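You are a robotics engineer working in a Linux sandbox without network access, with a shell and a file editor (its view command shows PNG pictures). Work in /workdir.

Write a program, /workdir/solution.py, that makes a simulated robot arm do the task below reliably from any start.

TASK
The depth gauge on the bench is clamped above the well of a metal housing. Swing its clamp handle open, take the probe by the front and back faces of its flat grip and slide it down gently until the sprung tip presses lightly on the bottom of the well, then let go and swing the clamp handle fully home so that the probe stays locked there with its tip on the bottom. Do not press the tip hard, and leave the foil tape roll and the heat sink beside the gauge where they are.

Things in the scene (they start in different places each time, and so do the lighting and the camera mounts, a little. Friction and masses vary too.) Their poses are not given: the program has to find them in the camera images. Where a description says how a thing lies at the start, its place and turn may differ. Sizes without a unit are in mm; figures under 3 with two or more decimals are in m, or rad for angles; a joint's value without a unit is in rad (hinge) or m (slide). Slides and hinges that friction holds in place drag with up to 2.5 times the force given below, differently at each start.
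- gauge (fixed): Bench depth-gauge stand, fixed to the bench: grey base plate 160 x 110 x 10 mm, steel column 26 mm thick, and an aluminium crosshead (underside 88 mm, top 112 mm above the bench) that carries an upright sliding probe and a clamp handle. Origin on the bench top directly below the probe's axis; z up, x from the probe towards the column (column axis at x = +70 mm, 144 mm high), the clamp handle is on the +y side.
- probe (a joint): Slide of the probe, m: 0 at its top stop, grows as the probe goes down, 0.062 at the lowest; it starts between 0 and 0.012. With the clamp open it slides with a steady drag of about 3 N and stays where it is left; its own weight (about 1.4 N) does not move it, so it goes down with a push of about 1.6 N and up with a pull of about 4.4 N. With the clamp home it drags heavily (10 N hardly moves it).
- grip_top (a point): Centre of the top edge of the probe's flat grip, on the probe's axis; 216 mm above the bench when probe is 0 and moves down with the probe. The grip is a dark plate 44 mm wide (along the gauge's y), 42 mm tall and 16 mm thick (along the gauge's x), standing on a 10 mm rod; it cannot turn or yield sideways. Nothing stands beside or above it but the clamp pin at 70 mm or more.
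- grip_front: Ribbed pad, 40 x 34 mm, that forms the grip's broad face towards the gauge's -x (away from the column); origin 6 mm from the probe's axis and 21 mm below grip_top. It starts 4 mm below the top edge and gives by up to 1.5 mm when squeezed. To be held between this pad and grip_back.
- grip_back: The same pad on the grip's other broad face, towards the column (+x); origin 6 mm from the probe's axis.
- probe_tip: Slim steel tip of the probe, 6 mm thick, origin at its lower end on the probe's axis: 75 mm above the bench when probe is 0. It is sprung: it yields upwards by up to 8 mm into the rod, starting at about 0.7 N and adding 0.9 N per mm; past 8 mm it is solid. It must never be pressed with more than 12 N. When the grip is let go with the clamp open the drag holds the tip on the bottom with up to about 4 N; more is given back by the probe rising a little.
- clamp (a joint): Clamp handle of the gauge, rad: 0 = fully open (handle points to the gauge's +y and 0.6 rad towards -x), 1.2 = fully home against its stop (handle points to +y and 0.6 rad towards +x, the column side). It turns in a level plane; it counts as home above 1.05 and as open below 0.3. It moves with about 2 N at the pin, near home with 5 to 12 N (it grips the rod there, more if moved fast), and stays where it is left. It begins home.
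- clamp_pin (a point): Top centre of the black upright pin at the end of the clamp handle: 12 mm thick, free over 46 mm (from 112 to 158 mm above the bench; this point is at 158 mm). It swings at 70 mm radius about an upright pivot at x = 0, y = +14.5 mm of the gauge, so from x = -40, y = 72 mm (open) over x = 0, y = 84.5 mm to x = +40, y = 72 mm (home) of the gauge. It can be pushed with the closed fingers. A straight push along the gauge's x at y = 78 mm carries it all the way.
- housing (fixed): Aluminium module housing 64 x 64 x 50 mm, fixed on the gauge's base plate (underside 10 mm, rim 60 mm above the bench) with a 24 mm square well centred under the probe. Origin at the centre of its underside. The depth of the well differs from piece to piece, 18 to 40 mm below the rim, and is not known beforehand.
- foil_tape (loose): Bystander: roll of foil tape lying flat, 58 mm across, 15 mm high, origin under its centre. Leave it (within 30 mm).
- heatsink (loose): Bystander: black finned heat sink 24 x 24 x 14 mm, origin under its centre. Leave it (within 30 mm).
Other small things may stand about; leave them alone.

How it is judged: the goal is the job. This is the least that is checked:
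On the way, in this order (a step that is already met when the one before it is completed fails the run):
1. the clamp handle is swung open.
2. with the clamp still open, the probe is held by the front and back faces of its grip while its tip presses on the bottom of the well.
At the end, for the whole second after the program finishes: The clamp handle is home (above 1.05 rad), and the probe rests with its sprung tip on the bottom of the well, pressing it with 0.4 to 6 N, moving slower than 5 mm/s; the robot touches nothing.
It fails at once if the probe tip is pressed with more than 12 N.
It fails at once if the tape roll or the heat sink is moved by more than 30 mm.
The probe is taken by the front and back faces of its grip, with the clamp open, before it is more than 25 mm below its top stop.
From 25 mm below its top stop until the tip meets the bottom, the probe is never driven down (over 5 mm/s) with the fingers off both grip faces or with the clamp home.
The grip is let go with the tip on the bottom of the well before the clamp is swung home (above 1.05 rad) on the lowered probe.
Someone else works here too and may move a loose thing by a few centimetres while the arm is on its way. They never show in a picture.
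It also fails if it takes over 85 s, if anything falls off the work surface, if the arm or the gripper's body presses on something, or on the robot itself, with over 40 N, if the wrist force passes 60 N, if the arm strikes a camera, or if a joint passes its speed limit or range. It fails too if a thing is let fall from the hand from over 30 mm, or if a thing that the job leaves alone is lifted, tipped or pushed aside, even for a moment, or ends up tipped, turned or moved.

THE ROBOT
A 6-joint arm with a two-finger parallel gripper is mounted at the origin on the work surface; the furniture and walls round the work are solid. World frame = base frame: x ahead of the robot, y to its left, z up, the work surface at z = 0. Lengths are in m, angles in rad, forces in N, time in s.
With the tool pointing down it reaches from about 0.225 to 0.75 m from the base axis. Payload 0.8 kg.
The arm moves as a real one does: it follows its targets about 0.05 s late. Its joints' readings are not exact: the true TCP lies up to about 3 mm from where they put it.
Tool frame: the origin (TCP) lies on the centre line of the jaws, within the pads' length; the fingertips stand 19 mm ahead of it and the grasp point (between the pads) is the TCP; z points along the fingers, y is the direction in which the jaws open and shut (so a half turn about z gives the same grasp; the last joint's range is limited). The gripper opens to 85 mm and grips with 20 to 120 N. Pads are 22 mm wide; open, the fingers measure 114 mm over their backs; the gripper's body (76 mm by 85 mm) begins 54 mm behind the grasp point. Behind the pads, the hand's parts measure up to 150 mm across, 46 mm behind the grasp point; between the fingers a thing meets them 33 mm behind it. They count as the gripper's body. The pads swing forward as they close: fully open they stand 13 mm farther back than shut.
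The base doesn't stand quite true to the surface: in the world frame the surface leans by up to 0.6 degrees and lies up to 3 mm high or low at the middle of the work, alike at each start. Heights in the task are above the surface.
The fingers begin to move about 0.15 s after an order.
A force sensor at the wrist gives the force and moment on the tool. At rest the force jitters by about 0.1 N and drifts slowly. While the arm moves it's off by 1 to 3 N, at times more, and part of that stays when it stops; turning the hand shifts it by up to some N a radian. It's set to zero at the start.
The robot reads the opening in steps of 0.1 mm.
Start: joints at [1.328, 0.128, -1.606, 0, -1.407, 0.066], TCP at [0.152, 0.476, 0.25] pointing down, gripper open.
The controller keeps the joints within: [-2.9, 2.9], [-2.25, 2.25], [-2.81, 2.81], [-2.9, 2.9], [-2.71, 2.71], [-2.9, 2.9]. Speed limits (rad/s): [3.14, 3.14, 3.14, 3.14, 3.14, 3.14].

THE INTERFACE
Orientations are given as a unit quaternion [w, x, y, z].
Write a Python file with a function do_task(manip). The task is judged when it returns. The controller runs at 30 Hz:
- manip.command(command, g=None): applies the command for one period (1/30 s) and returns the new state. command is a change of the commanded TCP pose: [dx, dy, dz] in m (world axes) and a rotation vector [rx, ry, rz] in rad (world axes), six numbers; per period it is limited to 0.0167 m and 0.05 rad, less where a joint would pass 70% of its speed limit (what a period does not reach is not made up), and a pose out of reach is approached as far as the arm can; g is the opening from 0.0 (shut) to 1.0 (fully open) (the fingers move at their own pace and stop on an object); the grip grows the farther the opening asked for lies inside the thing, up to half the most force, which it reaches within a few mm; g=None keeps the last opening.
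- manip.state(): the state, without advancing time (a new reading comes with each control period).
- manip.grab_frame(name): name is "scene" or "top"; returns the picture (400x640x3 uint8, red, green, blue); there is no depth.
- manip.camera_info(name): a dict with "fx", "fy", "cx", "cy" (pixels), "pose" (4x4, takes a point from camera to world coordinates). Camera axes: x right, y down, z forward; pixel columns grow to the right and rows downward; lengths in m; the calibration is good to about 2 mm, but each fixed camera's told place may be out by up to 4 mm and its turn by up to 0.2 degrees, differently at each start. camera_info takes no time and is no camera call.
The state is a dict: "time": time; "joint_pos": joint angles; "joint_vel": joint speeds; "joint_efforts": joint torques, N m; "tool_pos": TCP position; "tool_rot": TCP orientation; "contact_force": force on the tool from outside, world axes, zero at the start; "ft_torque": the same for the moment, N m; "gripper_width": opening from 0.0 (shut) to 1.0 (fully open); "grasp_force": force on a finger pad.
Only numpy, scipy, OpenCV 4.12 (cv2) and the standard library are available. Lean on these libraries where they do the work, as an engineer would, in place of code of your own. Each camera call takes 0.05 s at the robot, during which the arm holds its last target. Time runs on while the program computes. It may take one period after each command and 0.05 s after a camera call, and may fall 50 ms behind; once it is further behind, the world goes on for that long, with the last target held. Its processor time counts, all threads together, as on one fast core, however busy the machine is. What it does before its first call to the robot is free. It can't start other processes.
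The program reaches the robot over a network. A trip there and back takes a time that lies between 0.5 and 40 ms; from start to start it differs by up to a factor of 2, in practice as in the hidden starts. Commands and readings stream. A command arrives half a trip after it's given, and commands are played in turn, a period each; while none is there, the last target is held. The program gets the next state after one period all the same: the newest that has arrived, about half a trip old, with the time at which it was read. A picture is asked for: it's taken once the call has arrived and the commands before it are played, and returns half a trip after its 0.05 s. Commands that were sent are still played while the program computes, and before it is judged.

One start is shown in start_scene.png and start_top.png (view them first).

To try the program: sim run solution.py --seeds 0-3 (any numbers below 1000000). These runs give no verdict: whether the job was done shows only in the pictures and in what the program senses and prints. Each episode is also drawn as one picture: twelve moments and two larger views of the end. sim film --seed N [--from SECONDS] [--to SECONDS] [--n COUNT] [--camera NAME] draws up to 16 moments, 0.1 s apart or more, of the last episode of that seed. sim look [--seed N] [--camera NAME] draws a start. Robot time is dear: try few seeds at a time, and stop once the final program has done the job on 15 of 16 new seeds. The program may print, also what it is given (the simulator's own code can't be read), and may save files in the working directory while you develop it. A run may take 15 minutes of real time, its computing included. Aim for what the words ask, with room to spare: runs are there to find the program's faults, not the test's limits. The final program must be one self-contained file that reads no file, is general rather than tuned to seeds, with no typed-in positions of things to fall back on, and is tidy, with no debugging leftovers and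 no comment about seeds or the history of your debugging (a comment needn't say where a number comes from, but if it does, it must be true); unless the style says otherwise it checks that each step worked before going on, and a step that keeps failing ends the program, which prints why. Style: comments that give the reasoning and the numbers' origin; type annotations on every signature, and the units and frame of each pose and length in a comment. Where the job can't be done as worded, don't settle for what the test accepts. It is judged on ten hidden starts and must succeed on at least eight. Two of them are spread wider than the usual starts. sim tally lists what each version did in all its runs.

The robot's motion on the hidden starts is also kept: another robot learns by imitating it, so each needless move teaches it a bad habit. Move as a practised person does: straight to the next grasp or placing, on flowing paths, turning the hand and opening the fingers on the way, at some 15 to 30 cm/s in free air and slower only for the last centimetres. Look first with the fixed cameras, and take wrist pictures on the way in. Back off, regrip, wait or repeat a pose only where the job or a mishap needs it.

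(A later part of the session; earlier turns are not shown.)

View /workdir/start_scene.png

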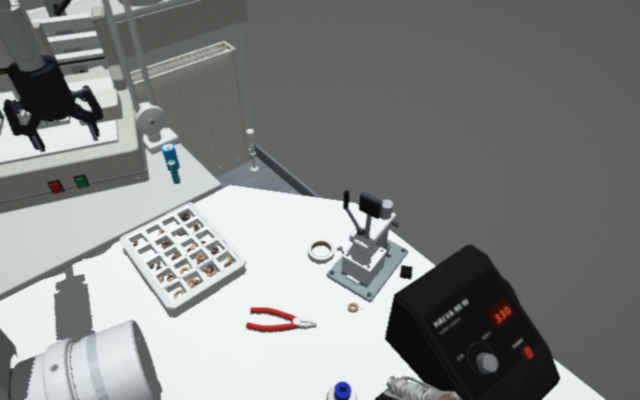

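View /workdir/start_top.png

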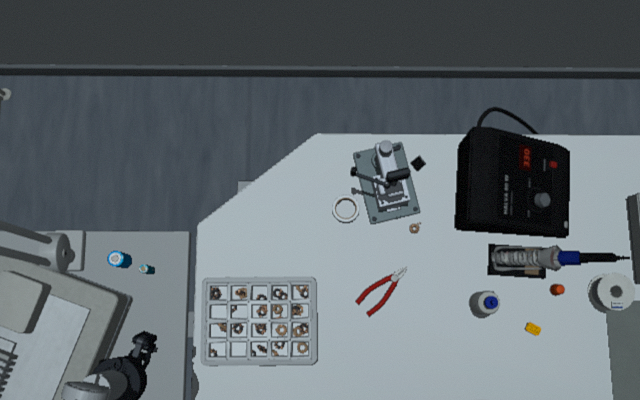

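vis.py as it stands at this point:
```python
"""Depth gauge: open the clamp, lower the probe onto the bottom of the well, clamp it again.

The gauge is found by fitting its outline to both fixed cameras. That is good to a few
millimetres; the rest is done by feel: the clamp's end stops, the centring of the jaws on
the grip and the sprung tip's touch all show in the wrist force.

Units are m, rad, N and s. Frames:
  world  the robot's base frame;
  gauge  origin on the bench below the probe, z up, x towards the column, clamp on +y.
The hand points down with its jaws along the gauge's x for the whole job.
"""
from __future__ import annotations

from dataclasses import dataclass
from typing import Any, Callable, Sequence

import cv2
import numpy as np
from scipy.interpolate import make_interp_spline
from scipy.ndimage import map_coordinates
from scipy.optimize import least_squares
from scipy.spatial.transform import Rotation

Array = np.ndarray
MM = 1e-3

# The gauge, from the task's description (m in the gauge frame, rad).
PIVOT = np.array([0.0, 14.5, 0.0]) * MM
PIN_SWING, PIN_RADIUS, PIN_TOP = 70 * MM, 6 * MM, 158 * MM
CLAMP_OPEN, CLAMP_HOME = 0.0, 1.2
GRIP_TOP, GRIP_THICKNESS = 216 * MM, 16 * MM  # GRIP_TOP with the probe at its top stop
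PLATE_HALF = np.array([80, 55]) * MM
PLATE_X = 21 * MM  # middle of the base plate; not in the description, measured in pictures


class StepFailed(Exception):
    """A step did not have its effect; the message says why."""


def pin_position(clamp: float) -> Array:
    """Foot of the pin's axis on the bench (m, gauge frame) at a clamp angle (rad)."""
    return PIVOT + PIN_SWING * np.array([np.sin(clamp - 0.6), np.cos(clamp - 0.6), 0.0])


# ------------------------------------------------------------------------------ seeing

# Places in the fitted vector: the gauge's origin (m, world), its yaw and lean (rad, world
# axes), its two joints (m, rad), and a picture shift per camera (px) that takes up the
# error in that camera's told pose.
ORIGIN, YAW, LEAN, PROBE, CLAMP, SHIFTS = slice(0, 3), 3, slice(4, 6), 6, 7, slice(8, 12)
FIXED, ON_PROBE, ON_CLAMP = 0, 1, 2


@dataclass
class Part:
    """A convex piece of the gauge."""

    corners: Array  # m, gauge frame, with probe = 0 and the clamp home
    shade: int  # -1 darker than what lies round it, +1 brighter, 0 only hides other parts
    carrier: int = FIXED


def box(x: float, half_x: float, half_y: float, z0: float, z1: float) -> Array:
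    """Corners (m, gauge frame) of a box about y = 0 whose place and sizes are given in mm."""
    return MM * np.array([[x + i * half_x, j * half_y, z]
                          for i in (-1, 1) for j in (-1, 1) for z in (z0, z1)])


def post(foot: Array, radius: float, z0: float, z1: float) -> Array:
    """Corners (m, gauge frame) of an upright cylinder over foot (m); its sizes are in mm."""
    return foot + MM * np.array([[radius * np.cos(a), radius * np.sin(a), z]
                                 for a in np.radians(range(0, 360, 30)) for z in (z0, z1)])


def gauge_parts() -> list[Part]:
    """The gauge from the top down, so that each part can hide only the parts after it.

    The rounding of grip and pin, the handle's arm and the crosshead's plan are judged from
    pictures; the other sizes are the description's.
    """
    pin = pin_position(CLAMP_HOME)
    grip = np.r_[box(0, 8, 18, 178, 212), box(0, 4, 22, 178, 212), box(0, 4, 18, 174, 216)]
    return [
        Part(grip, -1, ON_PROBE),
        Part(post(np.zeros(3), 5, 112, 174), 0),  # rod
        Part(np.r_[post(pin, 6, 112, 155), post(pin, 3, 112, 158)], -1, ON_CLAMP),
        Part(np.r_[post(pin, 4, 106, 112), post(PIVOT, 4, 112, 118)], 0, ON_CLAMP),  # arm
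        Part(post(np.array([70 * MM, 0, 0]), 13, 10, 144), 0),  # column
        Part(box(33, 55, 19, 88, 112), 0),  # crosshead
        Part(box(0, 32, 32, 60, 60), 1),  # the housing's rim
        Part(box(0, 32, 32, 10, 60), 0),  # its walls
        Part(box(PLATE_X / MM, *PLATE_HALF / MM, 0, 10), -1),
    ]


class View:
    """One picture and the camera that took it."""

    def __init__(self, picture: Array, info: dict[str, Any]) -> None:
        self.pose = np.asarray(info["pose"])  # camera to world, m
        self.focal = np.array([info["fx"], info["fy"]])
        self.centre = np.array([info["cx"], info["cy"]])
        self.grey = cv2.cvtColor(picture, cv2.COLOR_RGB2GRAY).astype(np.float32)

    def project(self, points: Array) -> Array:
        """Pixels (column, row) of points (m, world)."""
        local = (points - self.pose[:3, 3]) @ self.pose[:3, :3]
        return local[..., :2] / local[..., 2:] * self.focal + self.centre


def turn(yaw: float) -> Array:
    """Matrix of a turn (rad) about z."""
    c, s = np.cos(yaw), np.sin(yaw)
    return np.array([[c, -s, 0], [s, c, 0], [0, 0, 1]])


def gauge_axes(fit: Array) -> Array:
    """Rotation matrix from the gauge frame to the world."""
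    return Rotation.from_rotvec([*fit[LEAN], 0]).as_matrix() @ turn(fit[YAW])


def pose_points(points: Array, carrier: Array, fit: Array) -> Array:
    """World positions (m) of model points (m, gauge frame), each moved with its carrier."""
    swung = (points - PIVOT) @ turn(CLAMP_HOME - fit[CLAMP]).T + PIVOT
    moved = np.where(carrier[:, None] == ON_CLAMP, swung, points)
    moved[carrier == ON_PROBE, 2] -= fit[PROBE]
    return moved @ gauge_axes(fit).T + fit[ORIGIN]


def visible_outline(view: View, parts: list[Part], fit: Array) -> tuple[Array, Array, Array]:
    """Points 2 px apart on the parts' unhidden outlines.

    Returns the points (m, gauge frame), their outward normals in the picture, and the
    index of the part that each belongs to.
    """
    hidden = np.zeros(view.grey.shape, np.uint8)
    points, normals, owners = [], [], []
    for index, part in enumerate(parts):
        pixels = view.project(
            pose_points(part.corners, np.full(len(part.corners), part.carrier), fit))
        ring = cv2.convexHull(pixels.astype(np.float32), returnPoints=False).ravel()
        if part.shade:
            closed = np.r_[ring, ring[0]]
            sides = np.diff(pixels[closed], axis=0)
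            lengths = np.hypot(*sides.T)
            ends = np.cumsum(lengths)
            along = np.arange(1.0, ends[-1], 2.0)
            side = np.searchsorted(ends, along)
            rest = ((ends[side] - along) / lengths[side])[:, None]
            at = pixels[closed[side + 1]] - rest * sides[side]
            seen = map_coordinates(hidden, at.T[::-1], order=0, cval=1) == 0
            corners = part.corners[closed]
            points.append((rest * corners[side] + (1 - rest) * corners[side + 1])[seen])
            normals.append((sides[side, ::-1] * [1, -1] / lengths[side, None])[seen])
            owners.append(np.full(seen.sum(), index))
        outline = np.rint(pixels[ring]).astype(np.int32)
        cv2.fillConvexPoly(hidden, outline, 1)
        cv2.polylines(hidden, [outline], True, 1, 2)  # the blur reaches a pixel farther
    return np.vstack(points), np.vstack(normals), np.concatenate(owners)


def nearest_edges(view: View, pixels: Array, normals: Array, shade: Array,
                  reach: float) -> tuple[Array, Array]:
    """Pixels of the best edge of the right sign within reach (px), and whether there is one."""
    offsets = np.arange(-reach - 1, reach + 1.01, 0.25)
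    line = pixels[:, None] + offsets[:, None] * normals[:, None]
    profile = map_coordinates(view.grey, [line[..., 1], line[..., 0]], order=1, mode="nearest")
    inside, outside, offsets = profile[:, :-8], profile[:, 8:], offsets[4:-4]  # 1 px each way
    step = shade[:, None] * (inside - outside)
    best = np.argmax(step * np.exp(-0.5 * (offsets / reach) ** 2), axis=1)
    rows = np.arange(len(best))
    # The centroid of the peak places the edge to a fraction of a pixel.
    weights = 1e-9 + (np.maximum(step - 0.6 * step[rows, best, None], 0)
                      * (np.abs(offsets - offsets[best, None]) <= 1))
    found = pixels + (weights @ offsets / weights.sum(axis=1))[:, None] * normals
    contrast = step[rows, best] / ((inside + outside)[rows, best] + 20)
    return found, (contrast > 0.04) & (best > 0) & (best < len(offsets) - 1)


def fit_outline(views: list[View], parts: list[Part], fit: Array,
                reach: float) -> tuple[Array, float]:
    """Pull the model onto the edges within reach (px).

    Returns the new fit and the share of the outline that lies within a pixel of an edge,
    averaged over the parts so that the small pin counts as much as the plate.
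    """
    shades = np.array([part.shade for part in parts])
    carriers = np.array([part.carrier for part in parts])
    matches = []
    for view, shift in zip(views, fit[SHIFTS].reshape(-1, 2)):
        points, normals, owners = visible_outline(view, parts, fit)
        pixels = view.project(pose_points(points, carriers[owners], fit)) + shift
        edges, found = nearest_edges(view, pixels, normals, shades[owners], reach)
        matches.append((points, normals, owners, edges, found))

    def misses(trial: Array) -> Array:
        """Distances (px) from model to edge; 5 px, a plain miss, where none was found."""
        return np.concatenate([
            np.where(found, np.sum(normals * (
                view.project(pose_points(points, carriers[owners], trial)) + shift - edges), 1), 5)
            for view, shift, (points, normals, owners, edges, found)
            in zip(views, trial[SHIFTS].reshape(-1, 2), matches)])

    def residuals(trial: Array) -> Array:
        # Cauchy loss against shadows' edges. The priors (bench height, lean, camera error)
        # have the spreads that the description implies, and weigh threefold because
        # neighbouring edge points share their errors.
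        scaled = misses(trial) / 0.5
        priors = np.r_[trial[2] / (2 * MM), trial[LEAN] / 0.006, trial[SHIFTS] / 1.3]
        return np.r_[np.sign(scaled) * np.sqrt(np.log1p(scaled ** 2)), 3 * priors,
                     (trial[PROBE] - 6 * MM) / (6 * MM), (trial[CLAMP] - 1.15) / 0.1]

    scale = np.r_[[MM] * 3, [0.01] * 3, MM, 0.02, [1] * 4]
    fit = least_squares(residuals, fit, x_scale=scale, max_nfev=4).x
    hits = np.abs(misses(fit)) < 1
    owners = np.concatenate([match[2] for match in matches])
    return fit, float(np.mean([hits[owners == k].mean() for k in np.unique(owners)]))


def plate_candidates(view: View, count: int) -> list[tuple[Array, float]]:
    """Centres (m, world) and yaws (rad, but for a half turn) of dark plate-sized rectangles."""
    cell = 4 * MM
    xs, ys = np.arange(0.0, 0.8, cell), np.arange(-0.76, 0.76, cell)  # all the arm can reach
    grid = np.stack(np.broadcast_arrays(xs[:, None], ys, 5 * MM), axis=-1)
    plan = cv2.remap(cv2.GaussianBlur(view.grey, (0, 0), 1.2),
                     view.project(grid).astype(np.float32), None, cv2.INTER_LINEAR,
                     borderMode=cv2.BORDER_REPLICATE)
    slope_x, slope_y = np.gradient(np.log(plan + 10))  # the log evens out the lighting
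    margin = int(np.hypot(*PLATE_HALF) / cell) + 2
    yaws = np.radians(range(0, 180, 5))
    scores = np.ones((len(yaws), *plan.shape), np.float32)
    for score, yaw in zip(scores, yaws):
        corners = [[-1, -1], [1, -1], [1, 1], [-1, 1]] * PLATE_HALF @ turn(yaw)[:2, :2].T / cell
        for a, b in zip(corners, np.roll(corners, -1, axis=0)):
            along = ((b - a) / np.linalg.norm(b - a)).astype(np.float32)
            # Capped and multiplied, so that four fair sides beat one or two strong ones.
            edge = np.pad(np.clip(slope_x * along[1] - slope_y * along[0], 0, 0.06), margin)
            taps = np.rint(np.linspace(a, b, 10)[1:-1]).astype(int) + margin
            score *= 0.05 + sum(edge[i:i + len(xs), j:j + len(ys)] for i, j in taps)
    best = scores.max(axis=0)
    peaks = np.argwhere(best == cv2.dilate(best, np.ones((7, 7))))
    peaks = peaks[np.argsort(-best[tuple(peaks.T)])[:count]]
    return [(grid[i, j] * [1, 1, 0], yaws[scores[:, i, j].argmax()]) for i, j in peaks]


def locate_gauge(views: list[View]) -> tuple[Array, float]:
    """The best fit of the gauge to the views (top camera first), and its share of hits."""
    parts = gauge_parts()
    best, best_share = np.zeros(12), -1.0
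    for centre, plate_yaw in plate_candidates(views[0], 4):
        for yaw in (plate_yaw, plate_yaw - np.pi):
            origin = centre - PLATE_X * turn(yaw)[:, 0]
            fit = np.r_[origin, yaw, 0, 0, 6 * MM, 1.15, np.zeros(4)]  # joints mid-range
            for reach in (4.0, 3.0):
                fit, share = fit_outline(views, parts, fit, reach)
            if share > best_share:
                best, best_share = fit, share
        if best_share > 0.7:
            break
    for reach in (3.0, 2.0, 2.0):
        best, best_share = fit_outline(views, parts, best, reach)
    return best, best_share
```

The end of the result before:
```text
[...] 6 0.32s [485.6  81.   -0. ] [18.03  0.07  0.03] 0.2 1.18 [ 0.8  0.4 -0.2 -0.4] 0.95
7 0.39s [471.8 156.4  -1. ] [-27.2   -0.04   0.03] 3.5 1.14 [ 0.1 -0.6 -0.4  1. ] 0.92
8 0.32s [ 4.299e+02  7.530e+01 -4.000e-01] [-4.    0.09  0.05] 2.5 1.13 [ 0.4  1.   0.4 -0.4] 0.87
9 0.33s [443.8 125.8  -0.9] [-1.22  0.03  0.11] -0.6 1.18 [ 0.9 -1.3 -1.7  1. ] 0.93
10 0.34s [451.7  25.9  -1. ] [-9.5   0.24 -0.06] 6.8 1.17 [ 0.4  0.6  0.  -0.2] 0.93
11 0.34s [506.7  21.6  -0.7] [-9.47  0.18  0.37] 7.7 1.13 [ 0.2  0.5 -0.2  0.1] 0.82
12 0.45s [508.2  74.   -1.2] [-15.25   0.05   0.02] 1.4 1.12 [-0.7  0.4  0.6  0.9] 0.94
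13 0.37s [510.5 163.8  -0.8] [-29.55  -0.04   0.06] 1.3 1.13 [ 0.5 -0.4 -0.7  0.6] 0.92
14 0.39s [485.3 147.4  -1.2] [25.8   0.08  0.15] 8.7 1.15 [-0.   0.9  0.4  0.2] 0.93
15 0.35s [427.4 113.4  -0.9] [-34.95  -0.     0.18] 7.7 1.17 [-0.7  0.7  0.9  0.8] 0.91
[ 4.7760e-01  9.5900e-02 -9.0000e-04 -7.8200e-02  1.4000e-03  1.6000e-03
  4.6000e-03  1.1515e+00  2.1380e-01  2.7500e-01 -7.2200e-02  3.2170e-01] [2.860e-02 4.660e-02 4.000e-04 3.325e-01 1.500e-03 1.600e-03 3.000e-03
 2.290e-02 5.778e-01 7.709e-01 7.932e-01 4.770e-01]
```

```bash
cd /workdir; sed -i 's/import make_interp_spline/import BSpline/' vis.py; cat > mot.py <<'E'


# ------------------------------------------------------------------------------ moving
PERIOD = 1 / 30
FULL_OPENING = 85 * MM
FINGERTIP = 19 * MM
FINGER_BACK = 10 * MM
ACCEL = 0.9
FREE, CREEP = 0.28, 0.015


def curve(controls: Sequence[Array]) -> Array:
    degree = min(2, len(controls) - 1)
    knots = np.r_[np.zeros(degree), np.linspace(0, 1, len(controls) - degree + 1), np.ones(degree)]
    return BSpline(knots, np.array(controls), degree)(np.linspace(0, 1, 100 * len(controls)))


def schedule(path: Array, limits: Array) -> Array:
    keep = np.r_[True, np.linalg.norm(np.diff(path, axis=0), axis=1) > 1e-7]
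    path, limits = path[keep], limits[keep]
    length = np.r_[0, np.cumsum(np.linalg.norm(np.diff(path, axis=0), axis=1))]
    s = np.linspace(0, length[-1], int(length[-1] / MM) + 3)
    ds = s[1]
    p = np.column_stack([np.interp(s, length, c) for c in path.T])
    bend = np.r_[0, np.linalg.norm(np.diff(p, 2, axis=0), axis=1), 0] / ds ** 2
    v2 = np.minimum(np.interp(s, length, limits) ** 2, ACCEL / (bend + 1e-6))
    v2[[0, -1]] = 0
    ramp = 2 * ACCEL * s
    v2 = np.minimum.accumulate(v2 - ramp) + ramp
    v2 = np.minimum.accumulate((v2 + ramp)[::-1])[::-1] - ramp
    v = np.sqrt(np.maximum(v2, 0))
    t = np.r_[0, np.cumsum(2 * ds / (v[1:] + v[:-1]))]
    ticks = np.arange(PERIOD, t[-1] + PERIOD, PERIOD)
    return np.column_stack([np.interp(ticks, t, c) for c in p.T])


class Hand:
    def __init__(self, manip: Any, fit: Array) -> None:
        self.manip = manip
        self.origin, self.axes = fit[ORIGIN], gauge_axes(fit)
        self.state = manip.state()
        self.target = self.position

    @property
    def position(self) -> Array:
        return (np.asarray(self.state["tool_pos"]) - self.origin) @ self.axes

    @property
    def force(self) -> Array:
        return np.asarray(self.state["contact_force"]) @ self.axes

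    def step(self, target, opening=None, spin=np.zeros(3)):
        g = None if opening is None else opening / FULL_OPENING
        self.state = self.manip.command(np.r_[self.axes @ (target - self.target), spin], g)
        self.target = np.array(target)
        LOG.append(np.r_[self.state["time"], self.target*1e3, self.position*1e3, self.force, self.state["gripper_width"]*85, self.state["grasp_force"], np.asarray(self.state["ft_torque"])@self.axes, PH[0]])
        if np.linalg.norm(self.force) > 40: raise StepFailed("force")

    def needed_turn(self):
        now = Rotation.from_quat(self.state["tool_rot"], scalar_first=True)
        goals = Rotation.from_matrix([self.axes @ [[0, s, 0], [s, 0, 0], [0, 0, -1]] for s in (1, -1)])
        turns = goals * now.inv()
        return turns[int(turns.magnitude().argmin())].as_rotvec()

LOG=[];PH=[0]
def P(x,y,z): return np.array([x,y,z])*MM
def arc(a,b,side,z,dx=0):
    return np.array([pin_position(c)+[side*(PIN_RADIUS+FINGER_BACK)+dx,0,z] for c in np.linspace(a,b,60)])
def do_task(manip):
    views=[View(manip.grab_frame(n),manip.camera_info(n)) for n in ("top","scene")]
    fit,share=locate_gauge(views); print(fit.round(4),share)
    h=Hand(manip,fit)
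    import pickle
    try:
        run(h,fit)
    finally:
        pickle.dump(np.array(LOG),open("/workdir/data/log%06d.pkl"%int(views[1].pose[0,3]*1e6),"wb"))
    views=[View(manip.grab_frame(n),manip.camera_info(n)) for n in ("top","scene")]
def run(h,fit):
    Z=0.157
    pin=pin_position(fit[CLAMP])
    e=pin+[0.030,0,Z]
    a=curve([h.target,P(-40,105,215),e+P(5,5,50),e+P(5,0,0),e+P(-5,0,0)])
    b=arc(fit[CLAMP],-0.2,1,Z)
    lim=np.r_[np.full(len(a),FREE),np.interp(b[:,0]-0.016,[-.033,-.028,.015,.025],[CREEP,.1,.1,.04])]
    T=schedule(np.r_[a,b],lim)
    rot=h.needed_turn(); n=50; w=np.diff(0.5-0.5*np.cos(np.linspace(0,np.pi,n+1)))
    PH[0]=1
    for i,p in enumerate(T):
        h.step(p,0,rot*w[i] if i<n else np.zeros(3))
        if i>n and p[0]<-0.012 and h.force[0]>10: break
    print("stop",h.position*1e3,h.force)
    PH[0]=2
    for i in range(6): h.step(h.target)
    PH[0]=3
    s=h.target
    a=curve([s,s+P(10,0,3),P(-10,68,262),P(0,0,262),P(0,0,196)])
    for p in schedule(a,np.where((a[:,1]<0.005)&(a[:,2]<0.215),0.08,FREE)):
        h.step(p,0.040 if p[2]>0.185 else None)
    PH[0]=4
    for i in range(45):
        f=h.force[0]
        h.step(h.target+[np.sign(f)*max(abs(f)-2,0)*2e-5,0,0],max(0.012,0.030-i*0.0008))
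    PH[0]=5
    F=[];z0=h.target[2]
    while h.target[2]>z0-0.062:
        h.step(h.target-[0,0,0.012*PERIOD]); F.append(h.force[2])
        if len(F)>45 and F[-1]-np.median(F[-35:-12])>2.2: break
    PH[0]=6
    for i in range(15): h.step(h.target)
    PH[0]=7
    for i in range(18): h.step(h.target,0.040)
    s=h.target; top=s[2]+0.020+FINGERTIP+0.02; top=max(top,0.2)
    e=pin_position(0)+[-0.030,0,Z]
    a=curve([s,np.r_[s[:2],top+.005],np.r_[e[:2]+[-.005,0],top+.005],e+P(-5,0,0),e+P(5,0,0)])
    b=arc(0,1.4,-1,Z)
    lim=np.r_[np.full(len(a),FREE),np.interp(b[:,0]+0.016,[-.04,-.03,.015,.025],[.05,.1,.1,CREEP])]
    PH[0]=8; g=None
    for p in schedule(np.r_[a,b],lim):
        if p[1]>0.03: g=0
        h.step(p,g)
        if p[0]>0 and h.force[0]<-25: break
    PH[0]=9
    for i in range(4): h.step(h.target)
    s=h.target
    a=curve([s,s+P(-15,0,0),s+P(-25,40,60)])
    for p in schedule(a,np.full(len(a),FREE)): h.step(p)
E
cat vis.py mot.py > exp.py; sim run exp.py --seeds 0; cat > show.py <<'E'
import pickle,sys,numpy as np
L=pickle.load(open(sys.argv[1],"rb"))
np.set_printoptions(linewidth=200,suppress=True,formatter={"float":lambda v:"%7.2f"%v})
ph=[int(a) for a in sys.argv[2].split(",")]; st=int(sys.argv[3]) if len(sys.argv)>3 else 1
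for r in L[np.isin(L[:,-1],ph)][::st]: print(r)
E
python3 show.py data/log091729.pkl 1,2,3,4
```

```text
seed 0: ran (16.62 s, 0.14 s of it while the program computed)
  peaks (forces smoothed over 0.04 s; joint_speed as a share of its limit): {'wrist_N': 28.74, 'joint_speed': 0.32}
  printed:
    [ 5.0060e-01  1.4780e-01 -8.0000e-04  1.8450e-01  1.7000e-03  1.9000e-03
      9.7000e-03  1.0993e+00  1.3310e-01 -3.5170e-01 -5.6810e-01  6.5040e-01] 0.9371958803267634
    stop [-24.25621413  71.88482567 158.10143271] [11.33605106 10.47154384 -5.87407068]
seed 0 drawn, picture: /workdir/pics/film_19_0.png
1 run
[   0.28 -282.56  386.63  249.21 -283.03  387.19  249.27   -0.04   -0.18    0.08   85.03    0.00   -0.00    0.01   -0.01    1.00]
[   0.32 -281.72  385.66  249.09 -282.83  387.04  249.27   -0.53    0.41    0.34   85.03    0.00    0.01    0.03   -0.02    1.00]
[   0.35 -280.08  383.76  248.86 -282.28  386.43  249.24   -0.66    1.46    0.50   85.03    0.00    0.05    0.05    0.02    1.00]
[   0.38 -277.81  381.13  248.54 -281.04  385.07  249.11   -1.38    1.15    0.60   85.03    0.00    0.05    0.04    0.00    1.00]
[   0.42 -274.88  377.74  248.13 -279.12  382.92  248.84   -1.48    0.98   -0.21   83.63    0.00    0.05    0.05    0.00    1.00]
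[   0.45 -271.30  373.60  247.62 -276.45  379.84  248.47   -0.63    0.89    0.56   79.44    0.00    0.06    0.04   -0.00    1.00]
[   0.48 -267.07  368.70  247.03 -273.12  375.95  247.99   -0.45    0.74    0.02   75.14    0.00    0.06    0.02    0.01    1.00]
[   0.52 -262.17  363.06  246.34 -269.13  371.26  247.41   -0.77    1.12   -0.76   70.62    0.00    0.06    0.05    0.01    1.00]
[   0.55 -256.62  356.67  245.56 -264.42  365.81  246.81   -0.96    1.40   -1.23   66.00    0.00    0.07    0.05    0.01    1.00]
[   0.58 -250.55  349.71  244.71 -259.06  359.66  246.10   -2.69    1.38   -0.86   61.16    0.00    0.05    0.07    0.01    1.00]
[   0.62 -244.44  342.71  243.86 -253.22  352.88  245.27   -1.40    1.15   -0.60   56.33    0.00    0.04    0.03    0.00    1.00]
[   0.65 -238.31  335.72  243.00 -246.99  345.72  244.47   -0.60    1.70    0.16   51.38    0.00    0.01    0.02    0.01    1.00]
[   0.68 -232.17  328.74  242.15 -240.73  338.48  243.62   -1.95    1.18    0.06   46.33    0.00    0.02    0.03   -0.00    1.00]
[   0.72 -226.03  321.77  241.29 -234.44  331.28  242.77   -1.35   -0.15   -0.45   41.17    0.00    0.02   -0.01   -0.01    1.00]
[   0.75 -219.87  314.81  240.44 -228.18  324.17  241.96   -2.29   -0.30    0.70   36.01    0.00    0.01    0.03   -0.01    1.00]
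[   0.78 -213.70  307.85  239.58 -221.95  317.13  241.14   -1.77    0.78    0.24   30.74    0.00    0.03    0.02   -0.01    1.00]
[   0.82 -207.52  300.91  238.73 -215.72  310.10  240.33   -2.13    0.63    0.58   25.48    0.00    0.00    0.03    0.00    1.00]
[   0.85 -201.33  293.98  237.87 -209.44  303.11  239.47   -0.44   -0.90    0.12   20.10    0.00    0.02    0.02    0.00    1.00]
[   0.88 -195.12  287.06  237.02 -203.22  296.14  238.67   -1.77   -0.25   -0.70   14.83    0.00    0.00    0.02    0.00    1.00]
[   0.92 -188.90  280.16  236.16 -196.97  289.18  237.83   -1.08   -0.22   -1.42    9.67    0.00    0.01    0.02    0.01    1.00]
[   0.95 -182.67  273.26  235.31 -190.77  282.26  236.91   -1.62   -0.41   -0.82    4.62    0.00    0.00    0.04    0.01    1.00]
[   0.98 -176.42  266.38  234.45 -184.53  275.36  236.10   -1.66   -0.10   -1.16    0.64    0.00    0.01    0.03    0.01    1.00]
[   1.02 -170.16  259.52  233.60 -178.33  268.47  235.23    0.07    0.39   -0.29    0.11    0.00    0.00    0.03    0.02    1.00]
[   1.05 -163.88  252.67  232.75 -172.04  261.57  234.49   -0.94    0.53   -0.12    0.00    0.00    0.00    0.03   -0.00    1.00]
[   1.08 -157.58  245.83  231.89 -165.76  254.73  233.90   -1.14    1.53    0.25    0.00    0.00    0.02    0.06   -0.00    1.00]
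[   1.12 -151.26  239.02  231.04 -159.50  247.90  233.26   -1.81    1.23   -0.13    0.00    0.00    0.01    0.04    0.02    1.00]
[   1.15 -144.92  232.22  230.18 -153.19  241.02  232.50   -0.45    0.41    0.27    0.00    0.00    0.02    0.03   -0.01    1.00]
[   1.18 -138.57  225.44  229.33 -147.06  234.06  231.40   -0.93    0.07   -0.04    0.00    0.00    0.02    0.06    0.01    1.00]
[   1.22 -132.19  218.68  228.48 -140.94  227.12  230.29   -0.13    0.56   -1.13    0.00    0.00   -0.00    0.05   -0.01    1.00]
[   1.25 -125.78  211.94  227.62 -134.73  220.25  229.23   -1.78    0.38    0.01    0.00    0.00   -0.01    0.06   -0.01    1.00]
[   1.28 -119.36  205.23  226.77 -128.38  213.46  228.30   -2.61    0.79    0.06    0.00    0.00    0.02    0.06   -0.01    1.00]
[   1.32 -112.90  198.54  225.92 -121.98  206.76  227.43   -2.79    0.82   -0.87    0.00    0.00    0.03    0.04   -0.00    1.00]
[   1.35 -106.41  191.88  225.07 -115.53  200.06  226.61   -1.95    1.34   -1.68    0.00    0.00    0.01    0.05   -0.00    1.00]
[   1.38  -99.90  185.26  224.21 -109.06  193.42  225.77   -0.62    1.90   -0.07    0.00    0.00    0.05    0.06    0.02    1.00]
[   1.42  -93.35  178.66  223.36 -102.55  186.78  224.95   -2.24    0.63   -1.20    0.00    0.00    0.01    0.06    0.01    1.00]
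[   1.45  -86.76  172.11  222.51  -96.04  180.20  224.08   -2.10   -0.70   -0.34    0.00    0.00    0.03    0.06    0.03    1.00]
[   1.48  -80.13  165.60  221.66  -89.47  173.62  223.24   -1.43    0.71    0.34    0.00    0.00   -0.01    0.06   -0.01    1.00]
[   1.52  -73.45  159.13  220.81  -82.87  167.11  222.37   -1.22    1.31   -0.24    0.00    0.00    0.02    0.07   -0.00    1.00]
[   1.55  -66.72  152.72  219.96  -76.23  160.61  221.53   -1.86    1.24    0.01    0.00    0.00    0.01    0.07   -0.00    1.00]
[   1.58  -59.94  146.36  219.12  -69.52  154.23  220.70   -1.63    1.23    0.22    0.00    0.00    0.01    0.05    0.01    1.00]
[   1.62  -53.09  140.08  218.27  -62.78  147.86  219.82   -2.06    1.13    0.64    0.00    0.00    0.01    0.07    0.00    1.00]
[   1.65  -46.16  133.88  217.43  -55.94  141.55  219.02   -1.41    1.27    0.54    0.00    0.00    0.02    0.04   -0.00    1.00]
[   1.68  -39.15  127.78  216.58  -49.07  135.32  218.17   -2.48    0.30   -0.35    0.00    0.00    0.00    0.06    0.01    1.00]
[   1.72  -32.03  121.80  215.74  -42.10  129.20  217.31   -1.21    1.61   -0.42    0.00    0.00    0.00    0.06    0.01    1.00]
[   1.75  -24.79  115.97  214.91  -35.02  123.17  216.48   -2.17    1.25   -0.72    0.00    0.00    0.01    0.09    0.00    1.00]
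[   1.78  -17.40  110.34  214.08  -27.78  117.33  215.67   -3.80    1.19   -0.33    0.00    0.00    0.00    0.08    0.01    1.00]
[   1.82   -9.81  104.98  213.25  -20.27  111.70  214.85   -2.34    0.59   -0.98    0.00    0.00   -0.00    0.09    0.00    1.00]
[   1.85   -2.49  100.35  212.50  -12.64  106.28  214.02   -1.24   -0.42   -0.63    0.00    0.00   -0.03    0.08    0.01    1.00]
[   1.88    4.25   96.69  211.85   -5.14  101.33  213.24   -1.36   -0.63   -0.54    0.00    0.00   -0.05    0.04    0.01    1.00]
[   1.92   10.39   94.09  211.30    1.95   97.09  212.46   -0.68   -0.62    0.19    0.00    0.00   -0.04    0.03   -0.00    1.00]
[   1.95   16.20   92.55  210.85    8.46   93.88  211.73   -0.41   -0.55   -0.75    0.00    0.00   -0.03    0.03    0.00    1.00]
[   1.98   22.81   91.06  210.20   14.54   91.70  211.14   -2.14   -0.47   -0.29    0.00    0.00   -0.02    0.06   -0.00    1.00]
[   2.02   30.36   89.34  209.16   20.69   90.21  210.65   -2.86    0.31    0.08    0.00    0.00    0.01    0.12   -0.01    1.00]
[   2.05   38.74   87.38  207.51   27.56   88.84  210.00   -1.77    0.32    0.33    0.00    0.00   -0.00    0.12   -0.01    1.00]
[   2.08   46.60   85.48  205.30   35.37   87.44  208.99   -2.77    0.50    0.38    0.00    0.00    0.02    0.11    0.01    1.00]
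[   2.12   53.25   83.78  202.61   43.59   85.86  207.31   -2.46    0.29    1.40    0.00    0.00    0.01    0.03    0.01    1.00]
[   2.15   58.63   82.32  199.51   51.22   84.17  204.90   -1.42    1.24    0.11    0.00    0.00    0.02   -0.01   -0.00    1.00]
[   2.18   62.69   81.12  196.13   57.35   82.51  201.68   -1.67    0.59    0.14    0.00    0.00    0.02   -0.02    0.02    1.00]
[   2.22   65.57   80.13  192.51   62.05   81.08  197.94   -2.18   -0.26    0.17    0.00    0.00   -0.02   -0.02   -0.00    1.00]
[   2.25   67.44   79.34  188.61   65.41   79.86  193.95   -0.87    0.13    0.73    0.00    0.00   -0.02    0.00    0.01    1.00]
[   2.28   68.39   78.71  184.34   67.58   78.95  189.84   -0.46    1.07    0.25    0.00    0.00    0.01    0.01    0.00    1.00]
[   2.32   68.49   78.20  179.44   68.81   78.35  185.70   -1.43    0.91    1.08    0.00    0.00    0.01    0.02    0.01    1.00]
[   2.35   68.17   77.61  173.58   69.40   77.94  181.46   -1.36    0.12   -0.09    0.00    0.00   -0.01    0.02    0.01    1.00]
[   2.38   67.37   77.05  167.93   69.25   77.60  176.57   -2.16    0.28   -0.30    0.00    0.00    0.05    0.05    0.00    1.00]
[   2.42   66.07   76.59  163.40   68.48   77.17  171.13   -1.34    0.57   -0.19    0.00    0.00    0.03    0.04    0.01    1.00]
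[   2.45   64.33   76.26  160.12   67.04   76.76  165.87   -1.79    1.14   -0.87    0.00    0.00    0.01    0.06    0.01    1.00]
[   2.48   62.28   76.06  158.12   64.98   76.23  161.18   -2.20    0.20   -1.82    0.00    0.00   -0.00    0.06    0.02    1.00]
[   2.52   59.92   75.97  157.15   62.55   75.63  157.73   -2.24    0.06   -1.60    0.00    0.00   -0.01    0.03   -0.01    1.00]
[   2.55   56.94   75.95  157.00   59.94   75.20  155.82   -1.77    0.17   -1.40    0.00    0.00   -0.00    0.04   -0.01    1.00]
[   2.58   53.44   75.95  157.00   57.12   74.99  155.25   -1.53    0.38   -0.72    0.00    0.00   -0.00    0.04   -0.01    1.00]
[   2.62   50.81   75.95  157.00   54.08   75.01  155.55   -2.07    0.35   -0.59    0.00    0.00    0.02    0.06    0.00    1.00]
[   2.65   49.17   76.14  157.00   51.24   75.11  156.22   -2.27    0.16   -0.33    0.00    0.00   -0.00    0.10    0.01    1.00]
[   2.68   47.99   76.76  157.00   49.22   75.32  157.01    2.67   -1.18   -3.59   -0.00    2.22   -0.19   -0.82    0.01    1.00]
[   2.72   46.80   77.36  157.00   48.36   75.95  157.52    1.82    0.14   -4.38   -0.00    1.94   -0.16   -0.65   -0.00    1.00]
[   2.75   45.59   77.93  157.00   47.68   76.58  157.86    1.64   -1.08   -3.49   -0.00    1.76   -0.32   -0.62    0.02    1.00]
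[   2.78   44.38   78.49  157.00   46.72   77.12  158.02    2.41   -1.07   -4.26   -0.00    1.85   -0.25   -0.65   -0.01    1.00]
[   2.82   43.16   79.01  157.00   45.61   77.76  158.00    2.13   -0.77   -3.00   -0.00    1.96   -0.21   -0.69    0.00    1.00]
[   2.85   41.92   79.52  157.00   44.49   78.44  157.91    1.86   -1.31   -2.06   -0.00    1.95   -0.22   -0.65    0.02    1.00]
[   2.88   40.65   80.01  157.00   43.29   79.06  157.89    2.10   -1.14   -1.81   -0.00    1.95   -0.19   -0.67    0.01    1.00]
[   2.92   39.19   80.54  157.00   42.04   79.66  157.93    2.81   -0.37   -1.98   -0.00    2.02   -0.15   -0.71    0.01    1.00]
[   2.95   37.43   81.13  157.00   40.63   80.34  157.90    2.87   -0.02   -1.32   -0.00    2.10   -0.08   -0.72   -0.00    1.00]
[   2.98   35.26   81.79  157.00   39.07   81.02  157.94    2.72    0.13   -1.47   -0.00    2.21    0.02   -0.77    0.01    1.00]
[   3.02   32.63   82.49  157.00   37.11   81.76  157.90    2.54    0.04   -1.04   -0.00    2.34    0.13   -0.80   -0.01    1.00]
[   3.05   29.47   83.19  157.00   34.69   82.68  157.91    3.73    1.06   -0.98   -0.00    2.45    0.22   -0.88   -0.02    1.00]
[   3.08   26.18   83.75  157.00   31.80   83.67  157.95    4.01    2.80   -0.99   -0.00    2.50    0.34   -0.86   -0.04    1.00]
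[   3.12   22.88   84.16  157.00   28.50   84.58  158.00    3.57    2.80   -1.82   -0.00    2.52    0.43   -0.86   -0.05    1.00]
[   3.15   19.55   84.41  157.00   25.04   85.38  158.01    3.27    3.40   -2.11   -0.00    2.50    0.53   -0.84   -0.03    1.00]
[   3.18   16.22   84.50  157.00   21.51   86.01  158.01    2.72    3.62   -2.09   -0.00    2.45    0.65   -0.83   -0.04    1.00]
[   3.22   12.89   84.43  157.00   18.02   86.45  158.08    2.50    4.05   -1.28   -0.00    2.39    0.75   -0.81   -0.06    1.00]
[   3.25    9.56   84.20  157.00   14.57   86.70  158.05    2.67    4.16   -1.27   -0.00    2.27    0.72   -0.77   -0.05    1.00]
[   3.28    6.25   83.81  157.00   11.19   86.74  158.17    2.51    4.54   -1.26   -0.00    2.20    0.75   -0.73   -0.04    1.00]
[   3.32    2.96   83.27  157.00    7.82   86.39  158.20    2.44    3.52   -1.08   -0.00    2.11    0.73   -0.69   -0.06    1.00]
[   3.35   -0.30   82.57  157.00    4.48   85.95  158.28    1.60    3.57   -0.54   -0.00    2.03    0.71   -0.66   -0.03    1.00]
[   3.38   -3.52   81.72  157.00    1.18   85.28  158.29    1.89    4.27   -0.91   -0.00    1.97    0.69   -0.64   -0.05    1.00]
[   3.42   -6.69   80.71  157.00   -2.10   84.51  158.31    1.02    4.19   -0.24   -0.00    1.91    0.67   -0.61   -0.04    1.00]
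[   3.45   -9.82   79.56  157.00   -5.32   83.52  158.35    1.29    4.28    0.48   -0.00    1.86    0.67   -0.58   -0.02    1.00]
[   3.48  -12.72   78.33  157.00   -8.49   82.46  158.39    1.63    4.54   -0.39   -0.00    1.82    0.63   -0.57   -0.05    1.00]
[   3.52  -14.76   77.37  157.00  -11.54   81.40  158.40    1.47    4.00   -0.91   -0.00    1.77    0.60   -0.54   -0.06    1.00]
[   3.55  -15.99   76.76  157.00  -14.20   80.49  158.43    0.70    3.31   -1.02   -0.00    1.66    0.60   -0.48   -0.03    1.00]
[   3.58  -16.77   76.35  157.00  -16.08   79.61  158.42    0.55    3.23   -0.40   -0.00    1.64    0.54   -0.48   -0.04    1.00]
[   3.62  -17.29   76.07  157.00  -17.20   78.95  158.40    0.36    2.97   -0.85   -0.00    1.59    0.52   -0.46   -0.01    1.00]
[   3.65  -17.78   75.81  157.00  -17.70   78.46  158.38    0.68    3.29   -0.29   -0.00    1.57    0.54   -0.46   -0.03    1.00]
[   3.68  -18.22   75.56  157.00  -17.84   78.00  158.37    1.10    3.44    0.25   -0.00    1.58    0.54   -0.49   -0.03    1.00]
[   3.72  -18.65   75.32  157.00  -17.94   77.56  158.26    1.09    3.42    0.30   -0.00    1.59    0.55   -0.48   -0.02    1.00]
[   3.75  -19.09   75.07  157.00  -18.13   77.12  158.16    1.27    3.53    0.23   -0.00    1.61    0.54   -0.49   -0.03    1.00]
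[   3.78  -19.52   74.81  157.00  -18.46   76.68  158.04    1.20    3.00    1.08   -0.00    1.62    0.54   -0.48   -0.03    1.00]
[   3.82  -19.95   74.56  157.00  -18.84   76.18  157.99    1.76    3.08    1.07   -0.00    1.63    0.52   -0.49   -0.03    1.00]
[   3.85  -20.38   74.30  157.00  -19.30   75.74  157.87    1.22    3.05    1.24   -0.00    1.63    0.51   -0.47   -0.02    1.00]
[   3.88  -20.80   74.04  157.00  -19.78   75.32  157.80    1.37    3.03    1.01   -0.00    1.63    0.50   -0.47   -0.02    1.00]
[   3.92  -21.23   73.78  157.00  -20.24   74.94  157.76    1.26    3.45    0.63   -0.00    1.63    0.54   -0.50   -0.05    1.00]
[   3.95  -21.65   73.51  157.00  -20.72   74.53  157.70    1.01    3.56    0.85   -0.00    1.62    0.52   -0.48   -0.04    1.00]
[   3.98  -22.07   73.24  157.00  -21.19   74.17  157.66    0.89    3.53    1.17   -0.00    1.62    0.52   -0.48   -0.04    1.00]
[   4.02  -22.49   72.96  157.00  -21.65   73.82  157.64    0.88    4.02    1.05   -0.00    1.61    0.53   -0.50   -0.04    1.00]
[   4.05  -22.90   72.69  157.00  -22.08   73.47  157.65    1.15    3.62    0.77   -0.00    1.61    0.54   -0.49   -0.04    1.00]
[   4.08  -23.32   72.41  157.00  -22.55   73.17  157.60    1.14    3.29    0.77   -0.00    1.60    0.53   -0.48   -0.06    1.00]
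[   4.12  -23.73   72.13  157.00  -22.99   72.85  157.58    1.36    3.03    0.76   -0.00    1.60    0.52   -0.48   -0.04    1.00]
[   4.15  -24.14   71.84  157.00  -23.40   72.52  157.61    1.19    3.51    0.74   -0.00    1.60    0.56   -0.49   -0.04    1.00]
[   4.18  -24.55   71.55  157.00  -23.79   72.27  157.58    2.68    4.63    0.34   -0.00    2.46    0.80   -0.78   -0.06    1.00]
[   4.22  -24.96   71.26  157.00  -23.77   72.21  157.73    3.73    5.73   -0.19   -0.00    2.62    0.96   -0.87   -0.07    1.00]
[   4.25  -25.36   70.97  157.00  -23.85   72.13  157.74    4.43    6.33   -1.07   -0.00    3.01    1.05   -1.02   -0.07    1.00]
[   4.28  -25.76   70.67  157.00  -23.92   72.05  157.85    5.84    7.32   -2.21   -0.00    3.75    1.25   -1.32   -0.08    1.00]
[   4.32  -26.16   70.37  157.00  -23.96   72.06  157.91    6.83    7.96   -2.88   -0.00    4.22    1.30   -1.48   -0.10    1.00]
[   4.35  -26.56   70.07  157.00  -24.08   72.02  157.91    7.78    8.16   -3.73   -0.00    4.82    1.40   -1.72   -0.11    1.00]
[   4.38  -26.96   69.76  157.00  -24.12   71.98  157.98    8.69    9.05   -4.41   -0.00    5.37    1.53   -1.90   -0.12    1.00]
[   4.42  -27.35   69.46  157.00  -24.20   71.89  158.04    9.93    9.93   -5.08   -0.00    5.92    1.64   -2.14   -0.13    1.00]
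[   4.45  -27.74   69.14  157.00  -24.26   71.88  158.10   11.34   10.47   -5.87   -0.00    6.47    1.79   -2.33   -0.15    1.00]
[   4.48  -27.74   69.14  157.00  -24.30   71.84  158.16   12.10   10.95   -6.29   -0.00    6.94    1.85   -2.50   -0.16    2.00]
[   4.52  -27.74   69.14  157.00  -24.28   71.83  158.20   12.23   10.60   -6.83   -0.00    7.00    1.80   -2.53   -0.15    2.00]
[   4.55  -27.74   69.14  157.00  -24.34   71.85  158.17   12.47   10.72   -6.56   -0.00    7.04    1.82   -2.58   -0.14    2.00]
[   4.58  -27.74   69.14  157.00  -24.31   71.84  158.20   12.52   10.67   -6.66   -0.00    7.02    1.81   -2.55   -0.16    2.00]
[   4.62  -27.74   69.14  157.00  -24.29   71.81  158.21   12.25   10.49   -6.78   -0.00    7.03    1.82   -2.54   -0.14    2.00]
[   4.65  -27.74   69.14  157.00  -24.31   71.83  158.18   12.49   10.77   -6.67   -0.00    7.03    1.83   -2.54   -0.15    2.00]
[   4.68  -27.09   69.14  157.27  -24.31   71.85  158.19   12.13   10.57   -6.39   -0.00    7.03    1.82   -2.53   -0.15    3.00]
[   4.72  -25.99   69.14  157.93  -24.22   71.85  158.23   10.35   10.52   -6.77   -0.00    6.10    1.80   -2.22   -0.14    3.00]
[   4.75  -24.26   69.12  159.75  -24.09   71.69  158.40    7.42    8.01   -7.08   -0.00    4.78    1.40   -1.72   -0.10    3.00]
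[   4.78  -22.48   69.10  162.74  -23.99   71.05  159.15    4.62    4.59   -7.11   -0.00    3.57    0.75   -1.29   -0.07    3.00]
[   4.82  -20.78   69.05  166.91  -23.74   70.02  160.89    0.70    1.52   -4.04   -0.00    1.33    0.22   -0.45   -0.01    3.00]
[   4.85  -19.23   69.00  172.18  -23.39   68.86  164.00   -2.36   -0.62   -1.85   -0.00    0.00    0.00    0.09    0.02    3.00]
[   4.88  -17.82   68.93  178.53  -22.50   68.11  168.50   -2.18   -0.50   -0.40   -0.00    0.00    0.00    0.09   -0.01    3.00]
[   4.92  -16.56   68.85  185.92  -21.04   67.80  174.05   -1.46    0.30   -0.96    0.00    0.00   -0.00    0.03   -0.01    3.00]
[   4.95  -15.45   68.76  194.34  -19.45   67.67  180.83   -1.38    0.33   -1.34    0.00    0.00    0.01    0.04   -0.01    3.00]
[   4.98  -14.49   68.66  203.57  -18.09   67.55  188.76   -0.82   -0.14   -0.35    0.00    0.00   -0.00    0.04   -0.00    3.00]
[   5.02  -13.73   68.54  212.87  -16.99   67.45  197.71   -1.37   -0.40   -0.97    0.00    0.00    0.02    0.05    0.01    3.00]
[   5.05  -12.96   67.99  222.15  -16.01   67.30  207.30   -2.23    0.17   -0.86    1.40    0.00    0.03    0.06   -0.01    3.00]
[   5.08  -12.12   66.72  230.87  -15.00   67.01  217.09   -2.11    0.95   -1.22    5.91    0.00    0.07    0.07   -0.01    3.00]
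[   5.12  -11.28   64.78  238.42  -13.97   66.24  226.61   -3.10    1.17    0.01   10.75    0.00    0.04    0.07    0.01    3.00]
[   5.15  -10.43   62.24  244.74  -12.88   64.81  235.24   -4.29    0.85   -0.07   15.69    0.00    0.06    0.07   -0.00    3.00]
[   5.18   -9.60   59.18  249.91  -11.76   62.72  242.62   -2.64   -0.57    0.45   20.75    0.00    0.04    0.08   -0.00    3.00]
[   5.22   -8.77   55.62  254.07  -10.68   60.01  248.62   -1.21   -0.09    1.40   25.69    0.00    0.04    0.06   -0.01    3.00]
[   5.25   -7.93   51.56  257.30   -9.76   56.66  253.23   -2.57   -0.72    1.27   30.64    0.00    0.03    0.08    0.03    3.00]
[   5.28   -7.08   46.95  259.69   -8.85   52.79  256.72   -1.66    0.37    0.29   35.58    0.00    0.06    0.09    0.01    3.00]
[   5.32   -6.18   41.68  261.26   -7.96   48.32  259.19   -1.82    0.87   -0.61   39.45    0.00    0.06    0.06    0.02    3.00]
[   5.35   -5.25   35.68  261.97   -7.02   43.22  260.88   -1.90    1.11    1.54   39.99    0.00    0.07    0.09   -0.01    3.00]
[   5.38   -4.40   29.92  261.74   -6.08   37.54  261.74   -1.99    1.18    0.67   39.99    0.00    0.04    0.08    0.00    3.00]
[   5.42   -3.65   24.83  260.60   -5.18   31.57  261.84   -2.28    0.78   -0.88   39.99    0.00   -0.00    0.07    0.02    3.00]
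[   5.45   -2.98   20.29  258.58   -4.40   25.88  261.42   -2.37    0.12    0.90   39.99    0.00   -0.01    0.08   -0.00    3.00]
[   5.48   -2.38   16.19  255.66   -3.58   20.85  260.26   -2.44   -0.68    0.79   39.99    0.00   -0.02    0.07    0.00    3.00]
[   5.52   -1.84   12.49  251.75   -2.70   16.42  258.05   -2.85   -0.78    1.98   39.99    0.00   -0.04    0.08    0.00    3.00]
[   5.55   -1.35    9.17  246.75   -1.81   12.52  254.70   -1.87    0.67    2.22   39.99    0.00   -0.01    0.08    0.02    3.00]
[   5.58   -0.92    6.26  240.47   -1.17    9.12  250.09   -2.59    0.14    1.57   39.99    0.00   -0.02    0.08    0.01    3.00]
[   5.62   -0.59    4.01  233.53   -0.68    6.14  244.29   -2.43    0.49    1.11   39.99    0.00   -0.01    0.09   -0.00    3.00]
[   5.65   -0.38    2.58  227.34   -0.42    3.63  237.51   -2.58   -0.10    0.89   39.99    0.00   -0.04    0.06    0.01    3.00]
[   5.68   -0.25    1.68  222.06   -0.40    1.81  230.43   -1.36    0.21    0.26   39.99    0.00   -0.03    0.07   -0.02    3.00]
[   5.72   -0.16    1.12  217.74   -0.66    0.60  223.90   -1.63   -1.12   -0.30   39.99    0.00   -0.03    0.05    0.01    3.00]
[   5.75   -0.11    0.77  214.41   -1.00   -0.14  218.47   -1.96   -0.35   -0.74   39.99    0.00   -0.01    0.08   -0.02    3.00]
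[   5.78   -0.08    0.55  211.72   -1.23   -0.48  214.32   -2.03   -0.67   -0.58   39.99    0.00   -0.01    0.08   -0.00    3.00]
[   5.82   -0.05    0.37  209.06   -1.23   -0.54  211.30   -2.20    0.15   -0.50   39.99    0.00    0.01    0.09    0.01    3.00]
[   5.85   -0.03    0.23  206.39   -0.94   -0.49  209.10   -1.89    0.32   -0.48   39.99    0.00    0.02    0.07   -0.00    3.00]
[   5.88   -0.02    0.12  203.73   -0.51   -0.46  207.06   -1.96   -0.21    0.67   39.99    0.00   -0.00    0.07    0.03    3.00]
[   5.92   -0.01    0.05  201.06   -0.08   -0.37  205.02   -1.71   -0.27    0.47   39.99    0.00    0.00    0.05   -0.02    3.00]
[   5.95   -0.00    0.01  198.53    0.24   -0.32  202.74   -1.17    0.19    0.35   39.99    0.00    0.01    0.06    0.01    3.00]
[   5.98   -0.00    0.00  196.87    0.35   -0.29  200.36   -1.63    0.88    0.31   39.99    0.00    0.05    0.07   -0.01    3.00]
[   6.02   -0.00    0.00  196.17    0.29   -0.31  198.19   -2.06    0.92   -0.55   39.99    0.00    0.03    0.08   -0.01    3.00]
[   6.05    0.00    0.00  196.00    0.02   -0.24  196.64   -2.20    0.54   -0.70   39.99    0.00    0.03    0.10   -0.03    3.00]
[   6.08   -0.00    0.00  196.00   -0.21   -0.26  195.97   -2.02    0.98   -1.06   39.99    0.00    0.02    0.07    0.01    4.00]
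[   6.12   -0.00    0.00  196.00   -0.20   -0.26  195.95   -1.95    0.77   -0.41   39.99    0.00    0.02    0.06   -0.00    4.00]
[   6.15   -0.00    0.00  196.00   -0.21   -0.23  195.93   -1.97    0.65   -0.68   39.99    0.00    0.03    0.07    0.01    4.00]
[   6.18   -0.00    0.00  196.00   -0.21   -0.22  195.94   -1.92    0.73   -0.18   39.99    0.00    0.02    0.06   -0.00    4.00]
[   6.22   -0.00    0.00  196.00   -0.21   -0.23  195.96   -1.92    0.47   -0.34   38.59    0.00    0.03    0.06   -0.02    4.00]
[   6.25   -0.00    0.00  196.00   -0.19   -0.25  195.96   -1.96    0.59   -0.56   34.08    0.00    0.03    0.06   -0.02    4.00]
[   6.28   -0.00    0.00  196.00   -0.20   -0.21  195.97   -2.16    0.67   -0.65   29.56    0.00    0.01    0.06   -0.00    4.00]
[   6.32   -0.01    0.00  196.00   -0.17   -0.14  195.97   -1.96    0.57   -0.32   27.95    0.00    0.01    0.04   -0.02    4.00]
[   6.35   -0.01    0.00  196.00   -0.17   -0.05  196.00   -1.83    0.76   -0.13   27.09    0.00    0.02    0.06    0.01    4.00]
[   6.38   -0.01    0.00  196.00   -0.11   -0.02  196.05   -1.81    0.64   -0.37   26.23    0.00   -0.00    0.08   -0.00    4.00]
[   6.42   -0.01    0.00  196.00   -0.05    0.05  196.16   -1.95    0.70   -0.40   25.48    0.00    0.03    0.07   -0.01    4.00]
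[   6.45   -0.01    0.00  196.00   -0.02    0.08  196.17   -1.90    0.71   -0.22   24.72    0.00    0.02    0.05   -0.01    4.00]
[   6.48   -0.01    0.00  196.00    0.02    0.17  196.23   -1.99    0.66   -0.17   23.86    0.00    0.00    0.06   -0.02    4.00]
[   6.52   -0.01    0.00  196.00    0.04    0.15  196.24   -2.01    0.51   -0.24   23.11    0.01    0.01    0.07   -0.01    4.00]
[   6.55   -0.01    0.00  196.00   -0.01    0.13  196.26   -4.59    0.22    1.34   22.25    1.22    0.01    0.57    0.03    4.00]
[   6.58   -0.06    0.00  196.00   -0.25    0.16  196.24   -6.06    0.37    2.59   21.50    1.98    0.02    0.86    0.04    4.00]
[   6.62   -0.14    0.00  196.00   -0.53    0.18  196.33   -6.76    0.41    1.82   20.75    2.29   -0.04    0.98    0.02    4.00]
[   6.65   -0.24    0.00  196.00   -0.75    0.17  196.34   -7.89   -0.13    0.66   19.89    2.93   -0.10    1.18    0.04    4.00]
[   6.68   -0.35    0.00  196.00   -0.99    0.21  196.38   -8.86   -0.12    1.59   19.13    3.61   -0.09    1.44    0.07    4.00]
[   6.72   -0.49    0.00  196.00   -1.30    0.18  196.39   -9.94   -0.11    2.44   18.38    3.97   -0.08    1.57    0.05    4.00]
[   6.75   -0.65    0.00  196.00   -1.60    0.17  196.43  -10.55    0.04    2.70   17.52    4.28   -0.08    1.69    0.07    4.00]
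[   6.78   -0.82    0.00  196.00   -1.93    0.17  196.42  -11.69   -0.03    3.03   16.77    4.62   -0.07    1.82    0.07    4.00]
[   6.82   -1.01    0.00  196.00   -2.27    0.20  196.43  -12.05   -0.10    3.17   16.02    4.91   -0.08    1.94    0.08    4.00]
[   6.85   -1.22    0.00  196.00   -2.59    0.19  196.45  -12.24   -0.15    3.78   15.16    5.17   -0.10    2.00    0.08    4.00]
[   6.88   -1.42    0.00  196.00   -2.83    0.19  196.44  -10.24    0.11    2.68   14.40    8.21   -0.09    1.63    0.13    4.00]
[   6.92   -1.59    0.00  196.00   -2.94    0.19  196.55   -8.97   -0.05    1.47   13.65   11.95   -0.10    1.36    0.15    4.00]
[   6.95   -1.72    0.00  196.00   -2.97    0.22  196.55   -9.89   -0.16    2.62   13.01   16.81   -0.17    1.58    0.18    4.00]
[   6.98   -1.88    0.00  196.00   -3.10    0.18  196.57  -10.16   -0.09    2.72   12.58   20.76   -0.15    1.61    0.18    4.00]
[   7.02   -2.05    0.00  196.00   -3.24    0.17  196.55   -8.22   -0.17    1.21   12.47   21.25   -0.13    1.23    0.20    4.00]
[   7.05   -2.17    0.00  196.00   -3.19    0.20  196.58   -8.12   -0.58    1.42   12.47   21.45   -0.17    1.28    0.17    4.00]
[   7.08   -2.29    0.00  196.00   -3.24    0.18  196.57   -7.34   -0.41    0.90   12.47   21.43   -0.19    1.19    0.18    4.00]
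[   7.12   -2.40    0.00  196.00   -3.28    0.18  196.57   -7.18   -0.31    0.83   12.47   21.43   -0.17    1.14    0.17    4.00]
[   7.15   -2.50    0.00  196.00   -3.31    0.20  196.51   -6.89   -0.29    0.67   12.47   21.43   -0.16    1.08    0.17    4.00]
[   7.18   -2.60    0.00  196.00   -3.29    0.18  196.58   -6.81   -0.19    0.70   12.47   21.45   -0.16    1.04    0.17    4.00]
[   7.22   -2.70    0.00  196.00   -3.28    0.19  196.53   -6.99   -0.35    0.86   12.47   21.51   -0.19    1.13    0.18    4.00]
[   7.25   -2.80    0.00  196.00   -3.27    0.23  196.57   -6.93   -0.49    0.68   12.47   21.54   -0.21    1.14    0.18    4.00]
[   7.28   -2.90    0.00  196.00   -3.28    0.19  196.57   -6.66   -0.53    0.93   12.47   21.59   -0.22    1.14    0.20    4.00]
[   7.32   -2.99    0.00  196.00   -3.28    0.22  196.59   -6.73   -0.80    0.80   12.47   21.64   -0.26    1.15    0.18    4.00]
[   7.35   -3.08    0.00  196.00   -3.31    0.21  196.56   -6.43   -0.72    0.92   12.47   21.68   -0.26    1.12    0.19    4.00]
[   7.38   -3.17    0.00  196.00   -3.31    0.20  196.55   -6.38   -1.16    0.70   12.47   21.72   -0.30    1.10    0.17    4.00]
[   7.42   -3.26    0.00  196.00   -3.27    0.22  196.60   -6.48   -0.96    0.44   12.47   21.75   -0.27    1.08    0.18    4.00]
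[   7.45   -3.35    0.00  196.00   -3.31    0.21  196.56   -5.99   -1.03    0.46   12.47   21.78   -0.25    1.07    0.20    4.00]
[   7.48   -3.43    0.00  196.00   -3.34    0.22  196.56   -5.69   -0.97    0.22   12.47   21.81   -0.27    1.04    0.18    4.00]
[   7.52   -3.50    0.00  196.00   -3.35    0.22  196.57   -5.50   -1.07    0.12   12.47   21.83   -0.28    1.00    0.19    4.00]
[   7.55   -3.57    0.00  196.00   -3.35    0.19  196.57   -5.28   -0.97    0.10   12.47   21.85   -0.26    0.97    0.18    4.00]
```

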